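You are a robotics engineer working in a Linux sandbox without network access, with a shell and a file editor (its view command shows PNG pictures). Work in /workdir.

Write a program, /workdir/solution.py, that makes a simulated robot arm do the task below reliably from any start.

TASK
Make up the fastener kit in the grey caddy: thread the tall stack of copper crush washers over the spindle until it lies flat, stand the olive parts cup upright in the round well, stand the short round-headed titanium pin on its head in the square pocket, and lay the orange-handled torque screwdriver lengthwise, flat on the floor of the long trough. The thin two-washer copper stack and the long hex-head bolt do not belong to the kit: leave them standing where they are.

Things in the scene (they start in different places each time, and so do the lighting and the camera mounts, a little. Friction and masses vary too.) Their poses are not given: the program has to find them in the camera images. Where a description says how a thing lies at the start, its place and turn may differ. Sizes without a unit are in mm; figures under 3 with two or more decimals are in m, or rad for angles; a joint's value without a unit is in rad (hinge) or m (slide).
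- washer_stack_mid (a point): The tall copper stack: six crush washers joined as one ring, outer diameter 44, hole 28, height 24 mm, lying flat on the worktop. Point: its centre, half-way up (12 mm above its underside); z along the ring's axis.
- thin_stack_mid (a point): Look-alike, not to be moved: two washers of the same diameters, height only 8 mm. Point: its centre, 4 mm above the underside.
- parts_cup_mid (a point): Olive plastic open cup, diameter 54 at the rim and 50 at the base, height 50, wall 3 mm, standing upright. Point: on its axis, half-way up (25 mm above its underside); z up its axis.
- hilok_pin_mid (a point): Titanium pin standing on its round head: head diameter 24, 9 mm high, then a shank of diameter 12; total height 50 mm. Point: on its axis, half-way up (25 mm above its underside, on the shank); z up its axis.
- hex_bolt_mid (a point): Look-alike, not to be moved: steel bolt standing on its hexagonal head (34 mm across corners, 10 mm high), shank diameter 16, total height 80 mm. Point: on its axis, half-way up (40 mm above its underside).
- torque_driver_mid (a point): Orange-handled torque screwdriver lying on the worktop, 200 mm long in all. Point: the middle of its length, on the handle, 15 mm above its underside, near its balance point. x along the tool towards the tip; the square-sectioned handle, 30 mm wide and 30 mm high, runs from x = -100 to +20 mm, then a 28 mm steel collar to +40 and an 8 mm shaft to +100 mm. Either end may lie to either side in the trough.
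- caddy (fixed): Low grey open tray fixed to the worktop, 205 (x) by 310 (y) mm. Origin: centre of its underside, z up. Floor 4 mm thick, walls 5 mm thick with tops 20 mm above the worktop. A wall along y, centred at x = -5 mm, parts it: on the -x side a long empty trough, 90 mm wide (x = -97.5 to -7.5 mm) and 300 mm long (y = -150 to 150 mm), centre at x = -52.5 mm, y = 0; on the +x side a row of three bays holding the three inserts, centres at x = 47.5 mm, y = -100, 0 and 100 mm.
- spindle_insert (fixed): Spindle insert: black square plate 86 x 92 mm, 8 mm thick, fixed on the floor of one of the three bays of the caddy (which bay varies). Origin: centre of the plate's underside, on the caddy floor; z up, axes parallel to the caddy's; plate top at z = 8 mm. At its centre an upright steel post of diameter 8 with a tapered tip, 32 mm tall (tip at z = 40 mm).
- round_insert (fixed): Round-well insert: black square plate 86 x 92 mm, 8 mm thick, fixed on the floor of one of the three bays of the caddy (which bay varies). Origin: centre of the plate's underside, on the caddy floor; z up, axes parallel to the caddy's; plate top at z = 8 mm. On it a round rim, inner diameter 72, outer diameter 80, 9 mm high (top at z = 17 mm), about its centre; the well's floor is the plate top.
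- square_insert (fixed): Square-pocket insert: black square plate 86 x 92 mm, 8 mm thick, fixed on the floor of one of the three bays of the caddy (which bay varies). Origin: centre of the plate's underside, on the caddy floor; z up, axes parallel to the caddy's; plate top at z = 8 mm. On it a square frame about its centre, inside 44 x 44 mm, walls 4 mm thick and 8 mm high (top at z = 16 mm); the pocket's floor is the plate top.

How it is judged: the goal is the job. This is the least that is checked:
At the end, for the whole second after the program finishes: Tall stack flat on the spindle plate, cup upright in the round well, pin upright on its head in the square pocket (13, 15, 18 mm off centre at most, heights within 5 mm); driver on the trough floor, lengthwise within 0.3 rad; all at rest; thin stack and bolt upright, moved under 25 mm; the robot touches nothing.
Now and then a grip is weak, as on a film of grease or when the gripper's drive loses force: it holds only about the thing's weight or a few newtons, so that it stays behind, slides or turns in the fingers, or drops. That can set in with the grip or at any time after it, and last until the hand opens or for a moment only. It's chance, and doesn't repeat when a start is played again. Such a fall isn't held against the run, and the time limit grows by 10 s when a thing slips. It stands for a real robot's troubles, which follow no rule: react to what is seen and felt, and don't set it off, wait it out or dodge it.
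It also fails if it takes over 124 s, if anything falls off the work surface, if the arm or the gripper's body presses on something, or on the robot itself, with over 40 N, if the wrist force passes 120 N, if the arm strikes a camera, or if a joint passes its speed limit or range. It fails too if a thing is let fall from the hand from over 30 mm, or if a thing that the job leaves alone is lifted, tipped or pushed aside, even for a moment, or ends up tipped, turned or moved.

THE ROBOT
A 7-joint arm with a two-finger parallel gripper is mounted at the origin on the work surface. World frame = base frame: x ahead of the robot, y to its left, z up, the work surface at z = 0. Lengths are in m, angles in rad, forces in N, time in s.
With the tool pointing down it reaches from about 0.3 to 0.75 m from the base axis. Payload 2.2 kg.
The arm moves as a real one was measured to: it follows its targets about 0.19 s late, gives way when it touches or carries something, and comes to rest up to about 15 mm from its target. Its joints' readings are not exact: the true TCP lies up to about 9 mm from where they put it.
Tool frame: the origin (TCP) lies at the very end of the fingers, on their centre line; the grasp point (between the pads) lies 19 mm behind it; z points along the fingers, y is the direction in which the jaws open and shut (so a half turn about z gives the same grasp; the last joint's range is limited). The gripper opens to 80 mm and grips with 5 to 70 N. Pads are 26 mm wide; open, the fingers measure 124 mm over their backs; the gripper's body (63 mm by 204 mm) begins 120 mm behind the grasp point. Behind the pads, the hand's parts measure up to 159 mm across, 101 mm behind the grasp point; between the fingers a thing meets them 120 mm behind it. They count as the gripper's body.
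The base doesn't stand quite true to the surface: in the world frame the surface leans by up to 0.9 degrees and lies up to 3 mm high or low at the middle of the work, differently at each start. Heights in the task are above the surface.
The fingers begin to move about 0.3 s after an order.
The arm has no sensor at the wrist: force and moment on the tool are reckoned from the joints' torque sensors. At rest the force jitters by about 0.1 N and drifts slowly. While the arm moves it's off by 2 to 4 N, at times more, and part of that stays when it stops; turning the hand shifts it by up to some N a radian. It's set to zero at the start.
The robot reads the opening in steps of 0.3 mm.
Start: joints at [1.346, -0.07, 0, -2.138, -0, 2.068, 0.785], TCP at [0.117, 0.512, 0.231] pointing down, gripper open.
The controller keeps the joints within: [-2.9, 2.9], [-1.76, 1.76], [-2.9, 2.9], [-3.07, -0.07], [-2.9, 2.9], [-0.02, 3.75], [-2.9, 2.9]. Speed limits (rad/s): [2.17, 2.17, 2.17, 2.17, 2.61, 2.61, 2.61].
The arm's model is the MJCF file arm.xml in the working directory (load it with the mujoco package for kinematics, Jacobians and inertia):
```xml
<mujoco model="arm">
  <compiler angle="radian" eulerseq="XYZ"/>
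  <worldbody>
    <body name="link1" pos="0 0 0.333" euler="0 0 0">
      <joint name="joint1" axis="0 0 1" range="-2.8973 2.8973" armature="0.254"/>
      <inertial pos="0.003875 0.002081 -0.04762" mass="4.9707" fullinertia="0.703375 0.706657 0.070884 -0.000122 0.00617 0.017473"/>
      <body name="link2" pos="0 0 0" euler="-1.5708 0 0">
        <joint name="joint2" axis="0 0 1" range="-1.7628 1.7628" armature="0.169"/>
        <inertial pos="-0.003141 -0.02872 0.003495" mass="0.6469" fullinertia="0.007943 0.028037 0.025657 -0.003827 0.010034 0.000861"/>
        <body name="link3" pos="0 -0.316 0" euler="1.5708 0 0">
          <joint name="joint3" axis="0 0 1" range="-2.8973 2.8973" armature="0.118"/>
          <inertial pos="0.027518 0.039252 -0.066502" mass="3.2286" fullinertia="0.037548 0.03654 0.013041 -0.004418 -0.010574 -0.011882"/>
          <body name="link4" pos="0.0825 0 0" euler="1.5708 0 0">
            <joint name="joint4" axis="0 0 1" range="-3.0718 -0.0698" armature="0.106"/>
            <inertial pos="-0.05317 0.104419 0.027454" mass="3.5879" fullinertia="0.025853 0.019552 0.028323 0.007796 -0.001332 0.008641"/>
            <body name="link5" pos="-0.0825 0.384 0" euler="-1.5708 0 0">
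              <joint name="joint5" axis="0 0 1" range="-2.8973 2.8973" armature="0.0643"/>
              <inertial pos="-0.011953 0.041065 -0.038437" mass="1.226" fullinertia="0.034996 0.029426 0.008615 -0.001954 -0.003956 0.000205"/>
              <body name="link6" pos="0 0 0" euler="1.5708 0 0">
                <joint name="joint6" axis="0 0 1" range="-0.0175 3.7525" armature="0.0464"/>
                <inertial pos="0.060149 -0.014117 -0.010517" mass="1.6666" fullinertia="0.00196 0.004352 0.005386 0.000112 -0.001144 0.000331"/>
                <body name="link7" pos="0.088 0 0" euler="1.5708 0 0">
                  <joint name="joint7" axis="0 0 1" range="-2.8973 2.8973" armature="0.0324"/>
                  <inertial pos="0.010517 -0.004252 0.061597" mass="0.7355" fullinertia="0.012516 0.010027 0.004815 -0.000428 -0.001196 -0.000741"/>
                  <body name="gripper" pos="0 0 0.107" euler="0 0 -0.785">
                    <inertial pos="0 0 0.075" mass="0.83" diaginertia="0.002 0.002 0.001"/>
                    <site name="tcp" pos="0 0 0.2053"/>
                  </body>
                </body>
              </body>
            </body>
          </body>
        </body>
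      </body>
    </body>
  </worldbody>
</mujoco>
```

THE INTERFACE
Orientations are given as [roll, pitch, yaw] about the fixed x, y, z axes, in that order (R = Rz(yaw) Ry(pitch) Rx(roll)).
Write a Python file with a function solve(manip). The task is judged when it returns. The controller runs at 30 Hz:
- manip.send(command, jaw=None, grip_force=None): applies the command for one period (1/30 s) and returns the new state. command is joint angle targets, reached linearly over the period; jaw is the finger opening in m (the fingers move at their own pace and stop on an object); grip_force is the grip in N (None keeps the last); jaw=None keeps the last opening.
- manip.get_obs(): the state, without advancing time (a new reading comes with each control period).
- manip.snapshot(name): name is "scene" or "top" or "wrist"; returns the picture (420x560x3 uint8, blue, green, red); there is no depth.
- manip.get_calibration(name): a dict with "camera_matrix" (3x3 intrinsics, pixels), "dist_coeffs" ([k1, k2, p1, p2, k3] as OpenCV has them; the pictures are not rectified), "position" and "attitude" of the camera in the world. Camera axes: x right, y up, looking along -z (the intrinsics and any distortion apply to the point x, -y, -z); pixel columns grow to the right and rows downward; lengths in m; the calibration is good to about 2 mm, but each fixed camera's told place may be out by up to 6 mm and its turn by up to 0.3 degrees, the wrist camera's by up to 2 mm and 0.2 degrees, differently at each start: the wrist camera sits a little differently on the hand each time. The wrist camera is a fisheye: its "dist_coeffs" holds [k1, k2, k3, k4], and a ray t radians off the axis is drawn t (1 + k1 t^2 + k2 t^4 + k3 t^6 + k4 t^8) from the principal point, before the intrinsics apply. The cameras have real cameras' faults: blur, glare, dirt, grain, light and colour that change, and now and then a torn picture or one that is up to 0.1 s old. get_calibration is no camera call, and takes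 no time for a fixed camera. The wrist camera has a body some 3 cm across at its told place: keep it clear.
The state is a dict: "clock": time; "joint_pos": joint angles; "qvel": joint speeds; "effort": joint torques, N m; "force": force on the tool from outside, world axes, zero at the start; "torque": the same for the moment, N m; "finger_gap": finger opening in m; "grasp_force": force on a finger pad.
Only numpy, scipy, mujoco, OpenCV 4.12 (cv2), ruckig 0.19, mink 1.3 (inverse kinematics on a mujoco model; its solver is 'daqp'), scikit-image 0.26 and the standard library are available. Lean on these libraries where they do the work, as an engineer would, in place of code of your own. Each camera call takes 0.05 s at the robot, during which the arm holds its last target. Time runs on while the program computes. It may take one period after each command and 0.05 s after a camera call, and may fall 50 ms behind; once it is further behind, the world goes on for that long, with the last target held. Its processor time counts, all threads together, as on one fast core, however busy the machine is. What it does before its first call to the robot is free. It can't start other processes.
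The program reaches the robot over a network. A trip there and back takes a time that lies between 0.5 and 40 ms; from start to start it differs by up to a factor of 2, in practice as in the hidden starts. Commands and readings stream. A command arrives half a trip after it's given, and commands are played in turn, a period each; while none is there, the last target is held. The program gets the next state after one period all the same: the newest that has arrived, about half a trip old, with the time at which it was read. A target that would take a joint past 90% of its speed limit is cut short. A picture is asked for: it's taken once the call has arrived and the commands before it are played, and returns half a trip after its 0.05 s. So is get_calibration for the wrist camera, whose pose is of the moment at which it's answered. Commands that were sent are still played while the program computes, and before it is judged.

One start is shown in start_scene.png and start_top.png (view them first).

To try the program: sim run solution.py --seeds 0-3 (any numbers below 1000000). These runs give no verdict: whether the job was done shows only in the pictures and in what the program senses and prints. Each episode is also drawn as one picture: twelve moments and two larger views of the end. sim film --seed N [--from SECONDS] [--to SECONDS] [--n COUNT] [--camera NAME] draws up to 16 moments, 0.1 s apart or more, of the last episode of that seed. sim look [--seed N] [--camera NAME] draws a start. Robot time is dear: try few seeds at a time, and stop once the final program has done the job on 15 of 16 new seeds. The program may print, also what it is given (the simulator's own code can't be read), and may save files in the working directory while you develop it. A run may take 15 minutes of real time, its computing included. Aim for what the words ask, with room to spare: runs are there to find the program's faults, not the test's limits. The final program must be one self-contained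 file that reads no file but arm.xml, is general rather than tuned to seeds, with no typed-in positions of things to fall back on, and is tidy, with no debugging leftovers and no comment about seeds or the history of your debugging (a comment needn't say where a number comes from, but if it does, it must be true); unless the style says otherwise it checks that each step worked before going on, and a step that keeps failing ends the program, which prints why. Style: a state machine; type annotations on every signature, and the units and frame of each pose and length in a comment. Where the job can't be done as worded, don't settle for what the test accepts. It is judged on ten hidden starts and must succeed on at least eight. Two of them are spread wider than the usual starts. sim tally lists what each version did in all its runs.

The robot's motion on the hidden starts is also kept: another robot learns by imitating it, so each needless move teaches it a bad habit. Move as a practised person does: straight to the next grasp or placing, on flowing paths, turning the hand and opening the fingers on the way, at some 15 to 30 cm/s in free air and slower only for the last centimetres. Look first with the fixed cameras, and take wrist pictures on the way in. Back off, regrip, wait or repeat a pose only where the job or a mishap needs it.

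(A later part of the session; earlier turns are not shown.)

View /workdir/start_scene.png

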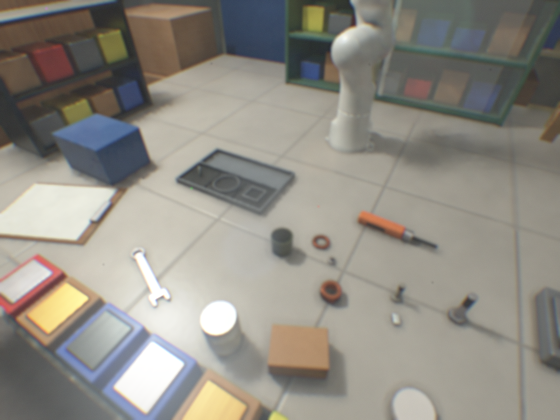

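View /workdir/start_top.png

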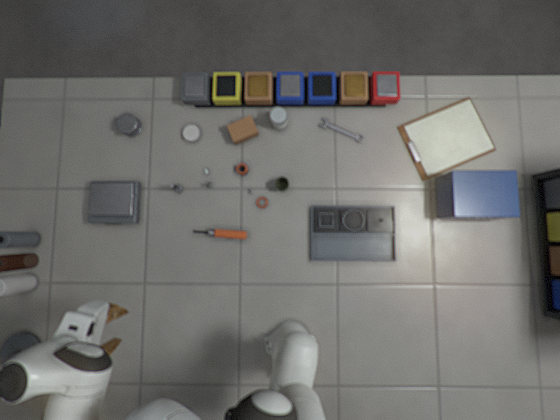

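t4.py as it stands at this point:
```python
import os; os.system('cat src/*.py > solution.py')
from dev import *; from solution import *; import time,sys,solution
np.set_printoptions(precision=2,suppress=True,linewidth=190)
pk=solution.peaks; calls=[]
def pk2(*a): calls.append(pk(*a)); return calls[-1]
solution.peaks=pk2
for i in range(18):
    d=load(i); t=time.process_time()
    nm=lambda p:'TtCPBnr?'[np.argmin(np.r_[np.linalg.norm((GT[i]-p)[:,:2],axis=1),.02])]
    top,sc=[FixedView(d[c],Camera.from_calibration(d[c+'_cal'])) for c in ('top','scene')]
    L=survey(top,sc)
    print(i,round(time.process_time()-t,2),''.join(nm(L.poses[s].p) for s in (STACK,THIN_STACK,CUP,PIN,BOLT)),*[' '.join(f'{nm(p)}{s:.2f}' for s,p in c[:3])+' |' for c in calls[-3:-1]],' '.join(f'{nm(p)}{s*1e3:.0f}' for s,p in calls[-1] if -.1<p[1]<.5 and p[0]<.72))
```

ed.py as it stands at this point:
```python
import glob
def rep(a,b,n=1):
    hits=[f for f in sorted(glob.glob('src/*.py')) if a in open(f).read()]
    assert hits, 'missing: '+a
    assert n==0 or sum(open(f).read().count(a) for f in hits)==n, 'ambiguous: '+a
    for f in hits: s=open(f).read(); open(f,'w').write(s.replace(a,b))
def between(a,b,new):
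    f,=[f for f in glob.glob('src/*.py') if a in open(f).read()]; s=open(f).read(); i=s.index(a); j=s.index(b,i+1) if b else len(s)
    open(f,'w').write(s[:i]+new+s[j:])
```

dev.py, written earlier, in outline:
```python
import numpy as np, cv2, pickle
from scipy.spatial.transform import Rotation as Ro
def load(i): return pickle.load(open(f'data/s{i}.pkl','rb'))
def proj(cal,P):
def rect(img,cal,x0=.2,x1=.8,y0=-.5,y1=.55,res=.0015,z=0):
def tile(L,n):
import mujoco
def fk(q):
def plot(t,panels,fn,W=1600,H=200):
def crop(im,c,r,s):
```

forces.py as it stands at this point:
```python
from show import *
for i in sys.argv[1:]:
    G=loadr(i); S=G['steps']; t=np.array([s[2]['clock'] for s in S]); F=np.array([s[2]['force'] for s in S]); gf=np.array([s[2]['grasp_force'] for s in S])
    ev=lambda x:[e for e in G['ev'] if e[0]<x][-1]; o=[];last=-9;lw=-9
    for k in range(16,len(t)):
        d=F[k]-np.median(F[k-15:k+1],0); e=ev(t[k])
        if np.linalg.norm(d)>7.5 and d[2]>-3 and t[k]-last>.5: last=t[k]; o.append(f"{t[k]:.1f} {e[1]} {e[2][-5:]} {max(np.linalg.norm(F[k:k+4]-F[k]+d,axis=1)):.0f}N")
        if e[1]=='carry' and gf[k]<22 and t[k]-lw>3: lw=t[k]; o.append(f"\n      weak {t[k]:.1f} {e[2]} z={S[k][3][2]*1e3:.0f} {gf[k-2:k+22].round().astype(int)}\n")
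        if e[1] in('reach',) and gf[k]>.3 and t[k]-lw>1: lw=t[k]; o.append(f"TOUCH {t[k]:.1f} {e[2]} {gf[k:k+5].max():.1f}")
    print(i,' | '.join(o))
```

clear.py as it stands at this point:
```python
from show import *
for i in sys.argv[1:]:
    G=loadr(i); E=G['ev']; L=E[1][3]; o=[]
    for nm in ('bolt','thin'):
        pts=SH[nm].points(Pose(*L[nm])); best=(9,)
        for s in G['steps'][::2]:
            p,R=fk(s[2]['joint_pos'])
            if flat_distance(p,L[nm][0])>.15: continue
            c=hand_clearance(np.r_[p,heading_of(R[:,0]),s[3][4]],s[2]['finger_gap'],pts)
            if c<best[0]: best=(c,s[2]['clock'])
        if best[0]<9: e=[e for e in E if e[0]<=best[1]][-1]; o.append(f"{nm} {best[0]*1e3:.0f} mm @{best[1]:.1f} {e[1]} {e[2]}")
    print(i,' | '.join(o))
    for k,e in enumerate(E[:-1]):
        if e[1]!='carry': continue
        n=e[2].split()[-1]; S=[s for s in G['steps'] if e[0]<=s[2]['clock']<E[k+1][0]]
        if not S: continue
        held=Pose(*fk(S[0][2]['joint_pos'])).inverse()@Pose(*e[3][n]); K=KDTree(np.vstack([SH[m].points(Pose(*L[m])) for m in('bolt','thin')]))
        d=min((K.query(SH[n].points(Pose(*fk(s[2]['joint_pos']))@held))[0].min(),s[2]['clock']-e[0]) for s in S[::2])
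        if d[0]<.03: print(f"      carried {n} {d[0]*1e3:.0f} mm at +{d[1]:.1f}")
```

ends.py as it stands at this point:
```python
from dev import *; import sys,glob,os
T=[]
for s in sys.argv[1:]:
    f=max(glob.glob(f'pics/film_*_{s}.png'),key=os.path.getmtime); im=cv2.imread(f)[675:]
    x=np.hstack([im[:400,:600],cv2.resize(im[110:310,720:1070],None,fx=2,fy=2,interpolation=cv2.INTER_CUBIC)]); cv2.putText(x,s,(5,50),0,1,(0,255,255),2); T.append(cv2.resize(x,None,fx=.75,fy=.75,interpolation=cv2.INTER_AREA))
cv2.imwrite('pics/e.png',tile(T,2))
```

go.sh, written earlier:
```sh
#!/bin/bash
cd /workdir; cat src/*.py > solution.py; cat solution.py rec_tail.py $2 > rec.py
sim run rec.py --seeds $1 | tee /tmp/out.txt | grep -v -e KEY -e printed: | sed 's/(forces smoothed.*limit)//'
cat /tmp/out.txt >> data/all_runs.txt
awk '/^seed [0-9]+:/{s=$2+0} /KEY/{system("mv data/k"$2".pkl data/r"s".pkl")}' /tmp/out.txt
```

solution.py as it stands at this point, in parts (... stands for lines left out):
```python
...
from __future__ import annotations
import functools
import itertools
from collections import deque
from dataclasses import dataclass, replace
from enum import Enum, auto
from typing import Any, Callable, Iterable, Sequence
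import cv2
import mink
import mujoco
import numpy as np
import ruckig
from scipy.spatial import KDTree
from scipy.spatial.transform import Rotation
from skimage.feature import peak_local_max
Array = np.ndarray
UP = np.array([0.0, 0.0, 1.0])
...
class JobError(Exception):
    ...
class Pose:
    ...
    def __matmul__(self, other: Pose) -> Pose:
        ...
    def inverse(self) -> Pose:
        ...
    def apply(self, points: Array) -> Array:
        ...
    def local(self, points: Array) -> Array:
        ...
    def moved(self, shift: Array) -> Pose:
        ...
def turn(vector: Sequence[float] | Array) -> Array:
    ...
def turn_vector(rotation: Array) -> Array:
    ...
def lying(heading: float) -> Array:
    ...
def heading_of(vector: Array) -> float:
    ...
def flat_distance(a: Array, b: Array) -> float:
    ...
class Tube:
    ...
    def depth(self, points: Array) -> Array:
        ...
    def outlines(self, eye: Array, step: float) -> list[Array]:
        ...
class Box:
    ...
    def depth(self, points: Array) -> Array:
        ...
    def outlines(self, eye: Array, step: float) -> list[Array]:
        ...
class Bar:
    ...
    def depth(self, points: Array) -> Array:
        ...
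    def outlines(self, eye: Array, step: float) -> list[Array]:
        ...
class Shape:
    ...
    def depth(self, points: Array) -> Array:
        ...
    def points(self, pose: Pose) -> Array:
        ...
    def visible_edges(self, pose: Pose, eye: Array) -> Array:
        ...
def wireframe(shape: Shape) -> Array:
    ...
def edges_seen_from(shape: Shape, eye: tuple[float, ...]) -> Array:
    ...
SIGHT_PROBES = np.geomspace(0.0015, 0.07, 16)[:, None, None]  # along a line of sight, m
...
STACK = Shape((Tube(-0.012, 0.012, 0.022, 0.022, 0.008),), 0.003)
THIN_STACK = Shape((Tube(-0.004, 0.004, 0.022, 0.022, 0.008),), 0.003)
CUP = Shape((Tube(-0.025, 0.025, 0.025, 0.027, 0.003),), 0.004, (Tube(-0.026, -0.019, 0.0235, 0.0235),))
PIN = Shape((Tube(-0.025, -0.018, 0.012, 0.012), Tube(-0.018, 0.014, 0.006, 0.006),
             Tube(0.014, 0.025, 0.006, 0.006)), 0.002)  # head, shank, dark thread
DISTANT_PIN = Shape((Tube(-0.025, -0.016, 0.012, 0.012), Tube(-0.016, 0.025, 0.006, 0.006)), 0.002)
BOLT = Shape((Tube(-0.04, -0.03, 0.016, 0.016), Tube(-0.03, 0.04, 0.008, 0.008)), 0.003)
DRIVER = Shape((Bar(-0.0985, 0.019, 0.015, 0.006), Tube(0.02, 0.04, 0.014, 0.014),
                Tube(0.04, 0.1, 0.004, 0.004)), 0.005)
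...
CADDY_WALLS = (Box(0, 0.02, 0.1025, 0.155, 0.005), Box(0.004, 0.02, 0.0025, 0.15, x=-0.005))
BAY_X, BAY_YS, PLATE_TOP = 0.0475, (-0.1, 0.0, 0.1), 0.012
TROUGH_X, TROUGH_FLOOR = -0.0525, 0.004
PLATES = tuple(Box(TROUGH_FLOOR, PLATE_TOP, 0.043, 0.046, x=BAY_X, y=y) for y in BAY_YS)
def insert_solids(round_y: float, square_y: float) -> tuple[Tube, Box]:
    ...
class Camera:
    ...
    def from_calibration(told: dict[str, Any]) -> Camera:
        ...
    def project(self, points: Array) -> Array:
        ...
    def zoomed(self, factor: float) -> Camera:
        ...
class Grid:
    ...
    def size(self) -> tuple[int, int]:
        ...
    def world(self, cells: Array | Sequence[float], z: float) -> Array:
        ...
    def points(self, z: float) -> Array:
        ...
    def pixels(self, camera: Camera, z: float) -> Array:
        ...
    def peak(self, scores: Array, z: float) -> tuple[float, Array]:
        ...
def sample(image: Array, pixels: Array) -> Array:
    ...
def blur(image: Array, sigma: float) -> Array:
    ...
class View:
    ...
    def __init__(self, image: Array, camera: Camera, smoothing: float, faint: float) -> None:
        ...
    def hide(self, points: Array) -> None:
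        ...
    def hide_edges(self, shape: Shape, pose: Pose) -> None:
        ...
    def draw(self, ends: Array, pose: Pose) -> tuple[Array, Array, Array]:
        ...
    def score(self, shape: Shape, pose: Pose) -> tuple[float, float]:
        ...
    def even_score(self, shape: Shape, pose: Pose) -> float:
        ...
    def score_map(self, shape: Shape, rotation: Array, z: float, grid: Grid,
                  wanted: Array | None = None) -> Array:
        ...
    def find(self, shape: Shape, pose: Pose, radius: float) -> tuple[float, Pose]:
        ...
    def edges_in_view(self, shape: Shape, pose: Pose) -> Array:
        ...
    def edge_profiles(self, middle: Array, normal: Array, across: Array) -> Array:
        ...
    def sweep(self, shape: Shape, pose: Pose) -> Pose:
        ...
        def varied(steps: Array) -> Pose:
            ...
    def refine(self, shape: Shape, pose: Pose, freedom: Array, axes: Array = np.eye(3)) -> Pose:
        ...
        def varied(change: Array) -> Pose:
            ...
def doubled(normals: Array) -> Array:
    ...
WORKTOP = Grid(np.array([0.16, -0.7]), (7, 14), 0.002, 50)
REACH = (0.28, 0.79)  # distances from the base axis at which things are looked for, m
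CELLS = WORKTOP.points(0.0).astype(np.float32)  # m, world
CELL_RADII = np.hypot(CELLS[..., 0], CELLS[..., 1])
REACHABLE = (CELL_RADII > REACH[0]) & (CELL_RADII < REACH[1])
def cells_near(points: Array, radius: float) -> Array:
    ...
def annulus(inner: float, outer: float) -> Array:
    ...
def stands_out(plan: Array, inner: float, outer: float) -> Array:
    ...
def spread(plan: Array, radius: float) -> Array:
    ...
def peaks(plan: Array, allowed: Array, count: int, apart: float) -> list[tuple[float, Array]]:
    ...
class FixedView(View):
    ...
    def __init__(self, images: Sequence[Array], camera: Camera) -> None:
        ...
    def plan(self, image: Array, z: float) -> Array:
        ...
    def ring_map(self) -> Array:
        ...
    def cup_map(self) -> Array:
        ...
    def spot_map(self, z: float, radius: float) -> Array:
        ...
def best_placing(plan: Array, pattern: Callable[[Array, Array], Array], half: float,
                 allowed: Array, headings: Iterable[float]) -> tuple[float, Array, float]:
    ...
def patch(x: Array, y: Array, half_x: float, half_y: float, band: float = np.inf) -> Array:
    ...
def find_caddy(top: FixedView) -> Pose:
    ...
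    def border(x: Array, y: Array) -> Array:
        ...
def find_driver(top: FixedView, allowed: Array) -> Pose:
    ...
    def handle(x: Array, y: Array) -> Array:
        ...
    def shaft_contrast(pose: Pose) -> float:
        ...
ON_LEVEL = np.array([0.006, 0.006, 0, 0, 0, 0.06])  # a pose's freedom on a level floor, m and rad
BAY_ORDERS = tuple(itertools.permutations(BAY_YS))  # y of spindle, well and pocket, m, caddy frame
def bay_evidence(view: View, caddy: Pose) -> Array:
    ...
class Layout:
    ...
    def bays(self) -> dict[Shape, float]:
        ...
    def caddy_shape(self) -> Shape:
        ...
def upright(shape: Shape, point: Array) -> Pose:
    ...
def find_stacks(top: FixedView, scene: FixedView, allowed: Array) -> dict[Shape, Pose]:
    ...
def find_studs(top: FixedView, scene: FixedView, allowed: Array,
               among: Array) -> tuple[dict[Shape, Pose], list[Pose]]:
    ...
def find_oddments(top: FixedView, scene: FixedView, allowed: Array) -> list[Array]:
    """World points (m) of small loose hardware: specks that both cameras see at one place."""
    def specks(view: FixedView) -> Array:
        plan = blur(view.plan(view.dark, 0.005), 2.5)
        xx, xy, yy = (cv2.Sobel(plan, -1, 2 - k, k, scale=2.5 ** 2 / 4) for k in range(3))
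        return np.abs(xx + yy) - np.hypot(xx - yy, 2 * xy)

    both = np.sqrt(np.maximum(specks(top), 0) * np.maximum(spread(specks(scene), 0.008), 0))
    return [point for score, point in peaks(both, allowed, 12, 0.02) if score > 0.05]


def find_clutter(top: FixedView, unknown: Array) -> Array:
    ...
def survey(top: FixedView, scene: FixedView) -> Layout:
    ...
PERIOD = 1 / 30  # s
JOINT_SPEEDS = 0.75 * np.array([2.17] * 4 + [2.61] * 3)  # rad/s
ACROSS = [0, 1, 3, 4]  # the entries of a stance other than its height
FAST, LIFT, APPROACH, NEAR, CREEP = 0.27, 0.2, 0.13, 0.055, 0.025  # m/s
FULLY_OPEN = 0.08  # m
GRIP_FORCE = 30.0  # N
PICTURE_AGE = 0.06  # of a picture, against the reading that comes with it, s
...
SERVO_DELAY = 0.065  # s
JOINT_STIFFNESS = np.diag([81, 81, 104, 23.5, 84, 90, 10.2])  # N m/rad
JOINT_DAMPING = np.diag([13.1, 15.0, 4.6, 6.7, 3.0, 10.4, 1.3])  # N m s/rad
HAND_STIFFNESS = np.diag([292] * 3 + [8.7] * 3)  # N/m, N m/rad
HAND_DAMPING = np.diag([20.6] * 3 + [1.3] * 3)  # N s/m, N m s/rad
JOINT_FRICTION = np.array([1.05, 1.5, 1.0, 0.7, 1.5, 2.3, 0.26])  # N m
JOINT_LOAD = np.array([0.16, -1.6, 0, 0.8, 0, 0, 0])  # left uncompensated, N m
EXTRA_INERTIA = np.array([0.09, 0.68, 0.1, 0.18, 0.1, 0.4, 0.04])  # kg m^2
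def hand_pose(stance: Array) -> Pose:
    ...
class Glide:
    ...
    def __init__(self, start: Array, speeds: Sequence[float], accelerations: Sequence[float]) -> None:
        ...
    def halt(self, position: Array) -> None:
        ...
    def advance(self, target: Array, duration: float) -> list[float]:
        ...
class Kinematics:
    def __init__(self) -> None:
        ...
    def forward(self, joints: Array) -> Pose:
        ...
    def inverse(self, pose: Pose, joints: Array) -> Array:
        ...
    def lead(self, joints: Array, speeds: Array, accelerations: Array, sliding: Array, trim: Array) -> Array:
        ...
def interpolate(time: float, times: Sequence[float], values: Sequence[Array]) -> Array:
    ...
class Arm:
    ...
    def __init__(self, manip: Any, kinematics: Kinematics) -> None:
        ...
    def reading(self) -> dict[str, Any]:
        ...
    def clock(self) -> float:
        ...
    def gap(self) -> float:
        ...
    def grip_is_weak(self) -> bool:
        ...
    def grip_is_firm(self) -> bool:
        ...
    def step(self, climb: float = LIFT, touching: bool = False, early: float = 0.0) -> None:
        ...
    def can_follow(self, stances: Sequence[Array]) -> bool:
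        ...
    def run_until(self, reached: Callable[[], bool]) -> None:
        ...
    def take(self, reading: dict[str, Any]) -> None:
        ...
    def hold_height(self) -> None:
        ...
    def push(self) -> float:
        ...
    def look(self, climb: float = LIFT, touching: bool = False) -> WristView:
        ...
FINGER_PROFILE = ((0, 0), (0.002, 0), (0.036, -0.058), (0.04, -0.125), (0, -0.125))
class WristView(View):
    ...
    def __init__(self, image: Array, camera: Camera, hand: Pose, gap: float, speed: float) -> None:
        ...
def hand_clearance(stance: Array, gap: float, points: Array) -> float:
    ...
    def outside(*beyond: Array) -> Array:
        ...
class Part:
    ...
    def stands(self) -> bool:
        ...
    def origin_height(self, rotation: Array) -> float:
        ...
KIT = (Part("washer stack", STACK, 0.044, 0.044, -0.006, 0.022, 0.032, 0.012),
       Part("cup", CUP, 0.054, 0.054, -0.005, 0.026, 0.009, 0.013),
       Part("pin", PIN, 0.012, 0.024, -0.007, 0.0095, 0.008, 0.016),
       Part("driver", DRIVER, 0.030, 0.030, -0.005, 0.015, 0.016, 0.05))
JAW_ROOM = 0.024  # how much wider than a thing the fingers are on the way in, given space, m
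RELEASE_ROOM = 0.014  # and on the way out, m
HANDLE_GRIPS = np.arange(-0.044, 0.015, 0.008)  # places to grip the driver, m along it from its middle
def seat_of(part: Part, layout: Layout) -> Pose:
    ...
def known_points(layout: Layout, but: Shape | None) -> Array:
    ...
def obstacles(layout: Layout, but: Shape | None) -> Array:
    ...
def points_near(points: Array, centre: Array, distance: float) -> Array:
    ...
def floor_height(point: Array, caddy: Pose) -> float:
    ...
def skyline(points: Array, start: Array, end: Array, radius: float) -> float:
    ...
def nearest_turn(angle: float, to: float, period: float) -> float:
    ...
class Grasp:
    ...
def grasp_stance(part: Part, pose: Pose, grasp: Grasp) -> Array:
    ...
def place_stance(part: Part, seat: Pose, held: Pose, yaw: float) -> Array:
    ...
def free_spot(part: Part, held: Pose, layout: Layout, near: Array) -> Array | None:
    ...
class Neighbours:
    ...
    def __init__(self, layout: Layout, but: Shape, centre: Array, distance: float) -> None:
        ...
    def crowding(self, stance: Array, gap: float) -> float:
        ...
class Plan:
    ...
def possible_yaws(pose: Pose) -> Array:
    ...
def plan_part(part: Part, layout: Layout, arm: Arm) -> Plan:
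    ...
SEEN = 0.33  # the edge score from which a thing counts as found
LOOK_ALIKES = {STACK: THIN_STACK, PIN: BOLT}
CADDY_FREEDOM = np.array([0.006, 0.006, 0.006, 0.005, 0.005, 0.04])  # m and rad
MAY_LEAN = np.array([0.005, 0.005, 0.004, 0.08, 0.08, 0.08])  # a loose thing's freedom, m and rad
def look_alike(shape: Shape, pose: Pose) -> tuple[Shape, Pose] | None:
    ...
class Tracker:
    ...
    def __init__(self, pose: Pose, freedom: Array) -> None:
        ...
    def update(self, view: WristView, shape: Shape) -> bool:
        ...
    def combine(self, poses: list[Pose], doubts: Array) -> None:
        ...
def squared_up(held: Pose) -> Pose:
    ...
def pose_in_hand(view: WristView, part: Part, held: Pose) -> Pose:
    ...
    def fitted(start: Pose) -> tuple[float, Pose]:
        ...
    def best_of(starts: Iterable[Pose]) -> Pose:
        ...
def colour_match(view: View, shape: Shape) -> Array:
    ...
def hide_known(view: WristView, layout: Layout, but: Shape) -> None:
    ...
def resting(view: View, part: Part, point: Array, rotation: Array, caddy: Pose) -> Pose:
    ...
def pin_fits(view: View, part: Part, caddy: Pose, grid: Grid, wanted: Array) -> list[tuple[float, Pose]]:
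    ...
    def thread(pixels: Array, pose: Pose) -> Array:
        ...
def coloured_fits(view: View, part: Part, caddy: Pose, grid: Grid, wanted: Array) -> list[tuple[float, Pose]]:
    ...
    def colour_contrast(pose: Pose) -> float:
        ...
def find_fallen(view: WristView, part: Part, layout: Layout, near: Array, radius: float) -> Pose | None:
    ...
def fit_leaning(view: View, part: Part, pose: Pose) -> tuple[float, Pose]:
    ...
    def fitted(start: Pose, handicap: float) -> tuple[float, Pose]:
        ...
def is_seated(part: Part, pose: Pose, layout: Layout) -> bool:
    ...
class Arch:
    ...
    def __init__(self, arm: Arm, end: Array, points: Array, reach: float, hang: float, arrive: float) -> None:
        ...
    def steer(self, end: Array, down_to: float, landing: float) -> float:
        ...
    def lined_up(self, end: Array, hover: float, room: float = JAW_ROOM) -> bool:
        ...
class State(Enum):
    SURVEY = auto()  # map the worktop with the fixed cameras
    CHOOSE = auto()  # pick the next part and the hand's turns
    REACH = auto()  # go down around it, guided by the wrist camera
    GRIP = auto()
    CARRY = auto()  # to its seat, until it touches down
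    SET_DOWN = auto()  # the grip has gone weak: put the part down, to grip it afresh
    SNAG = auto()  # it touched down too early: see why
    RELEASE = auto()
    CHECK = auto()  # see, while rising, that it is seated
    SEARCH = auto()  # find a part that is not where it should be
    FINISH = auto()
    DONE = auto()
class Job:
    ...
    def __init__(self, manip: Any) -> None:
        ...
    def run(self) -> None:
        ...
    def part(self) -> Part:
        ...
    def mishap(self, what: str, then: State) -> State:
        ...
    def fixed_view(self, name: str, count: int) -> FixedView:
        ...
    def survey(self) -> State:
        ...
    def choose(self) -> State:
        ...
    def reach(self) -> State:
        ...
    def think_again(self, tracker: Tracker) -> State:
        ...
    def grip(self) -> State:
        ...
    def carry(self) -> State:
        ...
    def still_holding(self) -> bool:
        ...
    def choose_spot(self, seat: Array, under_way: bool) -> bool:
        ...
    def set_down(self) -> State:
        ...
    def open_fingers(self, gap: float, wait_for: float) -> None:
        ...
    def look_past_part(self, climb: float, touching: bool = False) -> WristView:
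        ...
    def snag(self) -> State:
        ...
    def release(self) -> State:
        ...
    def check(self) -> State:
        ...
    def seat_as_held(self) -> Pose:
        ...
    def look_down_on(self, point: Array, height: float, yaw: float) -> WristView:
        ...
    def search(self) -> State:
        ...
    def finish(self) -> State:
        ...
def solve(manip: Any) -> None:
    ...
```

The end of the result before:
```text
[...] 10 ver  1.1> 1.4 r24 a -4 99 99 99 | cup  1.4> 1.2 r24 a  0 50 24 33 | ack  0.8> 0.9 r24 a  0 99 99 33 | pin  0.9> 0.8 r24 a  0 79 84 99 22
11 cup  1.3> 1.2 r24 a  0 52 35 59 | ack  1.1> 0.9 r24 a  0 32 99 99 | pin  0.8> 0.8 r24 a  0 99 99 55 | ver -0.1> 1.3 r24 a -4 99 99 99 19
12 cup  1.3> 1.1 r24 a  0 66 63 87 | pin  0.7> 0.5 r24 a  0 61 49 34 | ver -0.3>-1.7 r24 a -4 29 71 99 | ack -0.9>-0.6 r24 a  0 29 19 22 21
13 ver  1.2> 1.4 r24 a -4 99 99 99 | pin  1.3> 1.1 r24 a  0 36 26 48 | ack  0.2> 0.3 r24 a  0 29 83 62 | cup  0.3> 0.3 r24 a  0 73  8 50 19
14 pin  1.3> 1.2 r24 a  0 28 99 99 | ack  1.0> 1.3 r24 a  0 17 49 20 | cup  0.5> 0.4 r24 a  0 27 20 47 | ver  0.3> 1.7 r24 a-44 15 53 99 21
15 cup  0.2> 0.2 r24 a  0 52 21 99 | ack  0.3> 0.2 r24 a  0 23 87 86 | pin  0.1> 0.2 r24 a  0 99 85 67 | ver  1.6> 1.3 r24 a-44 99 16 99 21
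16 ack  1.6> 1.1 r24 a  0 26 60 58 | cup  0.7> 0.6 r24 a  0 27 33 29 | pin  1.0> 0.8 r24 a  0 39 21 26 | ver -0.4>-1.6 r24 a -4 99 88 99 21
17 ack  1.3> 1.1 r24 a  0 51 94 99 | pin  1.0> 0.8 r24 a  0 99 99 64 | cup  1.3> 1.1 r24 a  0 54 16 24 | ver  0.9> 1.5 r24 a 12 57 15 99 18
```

```bash
cd /workdir && export OPENBLAS_NUM_THREADS=1; python t4.py | awk -F'|' '{print NR-1,$3}' > /tmp/a.txt; python - <<'E'
from ed import *
rep('''        plan = blur(view.plan(view.dark, 0.005), 2.5)
''','''        plan = np.uint8(np.clip(100 + 150 * view.plan(view.dark, 0.005), 0, 255))
        plan = blur(np.float32(plan) - cv2.medianBlur(plan, 17), 2.5) / 150  # without shadows
''')
E
python t4.py | awk -F'|' '{print $3}' | paste /tmp/a.txt - | column -t -s $'\t'; python -c "
from dev import *
print(GT[14].round(3)); 
print(sorted(round(np.linalg.norm(g[a]-g[b]),3) for g in GT for a in range(5) for b in (5,6))[:12])"
```

```text
[[0.599 0.332 0.   ]
 [0.671 0.126 0.   ]
 [0.632 0.252 0.   ]
 [0.439 0.189 0.   ]
 [0.546 0.084 0.   ]
 [0.59  0.16  0.   ]
 [0.624 0.385 0.   ]]
[np.float64(0.049), np.float64(0.051), np.float64(0.053), np.float64(0.055), np.float64(0.058), np.float64(0.058), np.float64(0.059), np.float64(0.061), np.float64(0.061), np.float64(0.062), np.float64(0.063), np.float64(0.063)]
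bash: column: command not found
```

```bash
cd /workdir && export OPENBLAS_NUM_THREADS=1; python t4.py | awk -F'|' '{print $3}' | paste /tmp/a.txt - | awk -F'\t' '{printf "%-50s %s\n",$1,$2}'
```

```text
0  r81 n77 ?61 ?60 ?59 ?51 ?45                      r84 n59 ?38 ?38
1  n136 r112 ?99 ?44 ?37 ?35                        n117 r102 ?79 ?56 ?40 ?39
2  n166 r101 ?79 ?49                                n135 r86 ?54 ?47
3  n140 r102 ?48                                    n118 r86 ?47
4  n121 r69 ?40 ?39                                 n117 r73 ?46 ?43 ?39
5  n141 ?67 r66 ?51                                 n136 ?69 n69 r62 ?49
6  n118 r62 ?53 ?38                                 n100 r60 ?41 ?40 ?39 r39
7  n133 ?82 ?63 r53 ?51                             n121 r70 ?59 ?53 ?46 ?45
8  n133 r103 ?44 ?43 ?37 ?36                        n115 r106 ?55 ?44 ?43 ?43 ?41 ?41
9  n131 r80 ?59 ?57 ?56                             n107 r66 ?40 ?37 ?36 ?34
10  n145 r90 ?59 ?39 ?34                            n135 r69 ?51 ?46 ?45 ?42 ?40
11  n111 r67 ?57                                    n100 r51 ?46 ?38 ?34
12  r147 n86 ?69 ?50 ?45                            r152 n67 ?48 ?45 ?45
13  r107 n71 ?60 ?55 ?43                            r111 n60 ?56 ?43 ?42 ?42
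14  r97 ?51 ?49                                     r92 r48 ?45 ?44 ?40
15  n87 r68 ?61 ?54 ?52                             r71 n64 ?51 ?45 ?42
16  n100 r53 r51 ?50                                n88 r48 ?42 ?42 ?36 ?33
17  n180 ?69 ?66 ?65 r63                            n153 r69 ?64
```

```bash
cd /workdir && python -c "
from ed import *
rep('if score > 0.05]','if score > 0.047]')"; ./go.sh 3,10,14,17; sim tally | tail -2; python forces.py 3 10 14 17; python clear.py 3 10 14 17; python ends.py 3 10 14 17
```

View /workdir/pics/e.png

```text
seed 3: ran (37.3 s, 1.21 s of it while the program computed)
  peaks : {'wrist_N': 5.49, 'joint_speed': 0.34}
    The kit is complete.
seed 10: ran (33.99 s, 1.08 s of it while the program computed)
  peaks : {'wrist_N': 5.43, 'joint_speed': 0.32}
    The kit is complete.
seed 14: ran (41.53 s, 1.51 s of it while the program computed)
  peaks : {'wrist_N': 7.18, 'joint_speed': 0.6}
    The kit is complete.
seed 17: ran (42.65 s, 1.05 s of it while the program computed)
  peaks : {'wrist_N': 6.45, 'joint_speed': 0.35}
    32.9 s: the pin is held too weakly
    The kit is complete.
seed 3 drawn, picture: /workdir/pics/film_45_3.png
seed 10 drawn, picture: /workdir/pics/film_45_10.png
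seed 14 drawn, picture: /workdir/pics/film_45_14.png
seed 17 drawn, picture: /workdir/pics/film_45_17.png
4 run
version 11, rec.py: 4 runs, on seeds 3,10,14,17; peak wrist force 7 N, highest fall 0 mm, largest shift of a thing to be left alone 0 mm
The program as it stands hasn't run.
3 8.6 carry cup 9N | 17.2 carry pin 10N | 26.4 carry river 12N
10 14.7 carry cup 14N
14 39.0 carry river 10N
17 9.3 carry cup 10N | 28.0 carry river 9N | 
      weak 32.8 pin z=93 [30 31 17 15 15 15 15 15 15 15 15 15 15 15 15 15 15 15 15 15 15 15 15 15]

3 bolt 31 mm @5.0 grip cup | thin 51 mm @5.3 grip cup
10 bolt 44 mm @18.1 reach washer stack | thin 161 mm @22.2 carry washer stack
14 bolt 16 mm @29.8 reach driver | thin 38 mm @30.9 grip driver
      carried driver 16 mm at +0.3
17 bolt 31 mm @21.9 reach driver | thin 144 mm @6.3 carry cup
```

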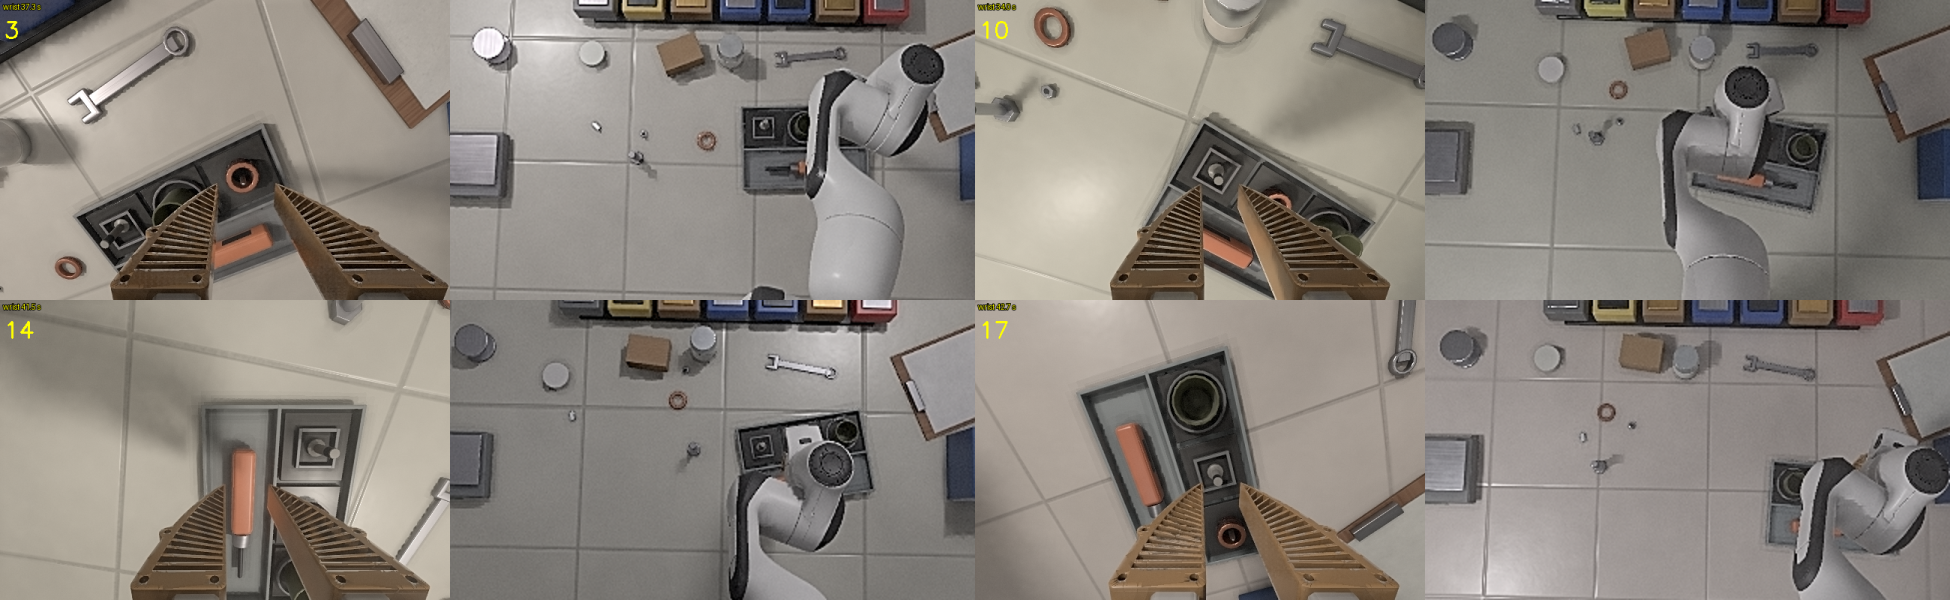

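```bash
cd /workdir && python show.py 14 26 42 | cut -c1-150
```

View /workdir/pics/p.png

View /workdir/pics/t.png

```text
26.4:release 26.7:check 27.2:choose 27.2:reach 30.6:grip 31.3:carry 39.0:release 39.4:check 39.8:choose 39.8:finish
27.18 check stack [ 579.8 -194.1   23.9] sc 0.59 1.00 tool [-3.9 -0.2 11.4] [  -0.6   -2.5 -100. ]
28.88 reach driver [527.  129.3  23.7] sc 0.40 0.58 tool [-29.3 -34.6  91.3] [-100.     1.2   -0.4]
29.07 reach driver [530.  120.9  17.1] sc 0.42 1.00 tool [-39.3   8.1  92.7] [-99.9   3.8   0. ]
29.38 reach driver [525.6 121.7  11.9] sc 0.41 1.00 tool [-48.8   9.7  60.7] [-100.    -0.8    0.1]
29.68 reach driver [541.8 131.6  12.6] sc 0.57 1.00 tool [-27.2  -6.6  21.8] [-99.9  -4.2   0.1]
29.98 reach driver [540.9 132.1  12.6] sc 0.54 1.00 tool [-30.2  -6.3   3.9] [-100.    -2.7   -0.1]
30.27 reach driver [540.3 132.9  13.8] sc 0.57 1.00 tool [-45.8  -0.4  22.2] [-100.    -1.2   -0.5]
30.57 reach driver [526.  126.9  13.4] sc 0.73 0.95 tool [-61.3   2.6  16.8] [-100.    -0.5   -0.1]
33.58 carry driver [ 492.3 -151.8  100.5] sc 0.43 0.56 tool [-29.5  -1.   26.3] [-60.4  -0.   79.7]
33.58 carry caddy [ 533.8 -205.     5. ] sc 0.54 0.60 0.165
33.82 carry driver [ 479.8 -188.6   78. ] sc 0.48 0.54 tool [-27.6  -1.   25.1] [-59.   -0.   80.8]
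33.82 carry caddy [ 530.3 -205.4    4.9] sc 0.52 0.63 0.164
34.12 carry driver [ 482.7 -196.3   52.1] sc 0.46 0.54 tool [-29.5  -1.5  26.3] [-60.4  -0.   79.7]
34.12 carry caddy [ 533.6 -203.3    6.5] sc 0.62 0.64 0.176
34.42 carry driver [ 481.5 -197.9   19.2] sc 0.50 0.52 tool [-32.3  -1.6  27.9] [-62.6  -0.   78. ]
34.42 carry caddy [ 533.7 -201.4    7.5] sc 0.57 0.65 0.173
34.72 carry driver [ 483.4 -207.9   24.9] sc 0.45 0.52 tool [-32.3  -1.4  27.7] [-62.7  -0.   77.9]
34.72 carry caddy [ 534.9 -199.8    7. ] sc 0.58 0.67 0.177
35.02 carry driver [ 482.4 -211.6   67.8] sc 0.36 0.49 tool [-54.3   0.1  -1.6] [-99.1  -0.   13. ]
35.02 carry caddy [ 533.9 -196.    11.7] sc 0.50 0.66 0.167
35.31 carry driver [ 481.9 -206.7   71.9] sc 0.40 0.49 tool [-54.8   0.2  -0.9] [-99.2  -0.   12.9]
35.31 carry caddy [ 533.5 -195.1   12. ] sc 0.46 0.61 0.162
35.61 carry driver [ 483.9 -205.3   83.1] sc 0.44 0.49 tool [-55.3   0.7  -0.3] [-99.3  -0.   11.7]
35.61 carry caddy [ 537.6 -198.4    9.2] sc 0.54 0.62 0.177
35.91 carry driver [ 483.4 -202.    86.5] sc 0.46 0.49 tool [-55.3   0.7  -0.2] [-99.3  -0.   11.7]
35.91 carry caddy [ 538.7 -197.8    8.3] sc 0.54 0.64 0.183
36.21 carry driver [ 487.8 -204.5   86.1] sc 0.44 0.50 tool [-56.2   1.1   1. ] [-99.5  -0.   10.4]
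36.21 carry caddy [ 538.2 -198.3    8.5] sc 0.54 0.64 0.182
36.51 carry driver [ 487.  -225.3   51.3] sc 0.36 0.53 tool [-47.5  -0.2  34.7] [-81.   -0.   58.6]
36.51 carry caddy [ 536.9 -198.9    8.7] sc 0.58 0.64 0.179
36.82 carry driver [ 481.9 -205.1   33.4] sc 0.28 0.61 tool [-28.8   0.1  31.7] [-64.7  -0.   76.3]
36.82 carry caddy [ 535.9 -199.5    8.6] sc 0.59 0.64 0.177
37.12 carry driver [ 484.8 -214.3   77.3] sc 0.62 0.45 tool [-60.8   0.6  -9. ] [-100.    -0.     1.4]
37.12 carry caddy [ 535.6 -199.7    7.9] sc 0.58 0.65 0.178
37.42 carry driver [ 483.5 -211.8   69.2] sc 0.66 0.45 tool [-60.7   0.3 -10.1] [-100.    -0.     1.1]
37.42 carry caddy [ 535.4 -200.2    5.5] sc 0.61 0.66 0.177
37.72 carry driver [ 485.8 -212.5   56.4] sc 0.59 0.45 tool [-60.5   0.1 -10.3] [-100.    -0.     1.4]
37.72 carry caddy [ 534.4 -201.4    5.7] sc 0.62 0.62 0.175
38.02 carry driver [ 483.8 -206.8   47.3] sc 0.59 0.45 tool [-60.6   0.1 -10.1] [-100.    -0.     1.4]
38.02 carry caddy [ 533.6 -202.3    7.2] sc 0.63 0.57 0.174
39.82 check driver [ 486.5 -213.5   21.8] sc 0.78 0.89 tool [-63.5   0.1  -0.1] [-99.8  -0.6  -6.2]
```

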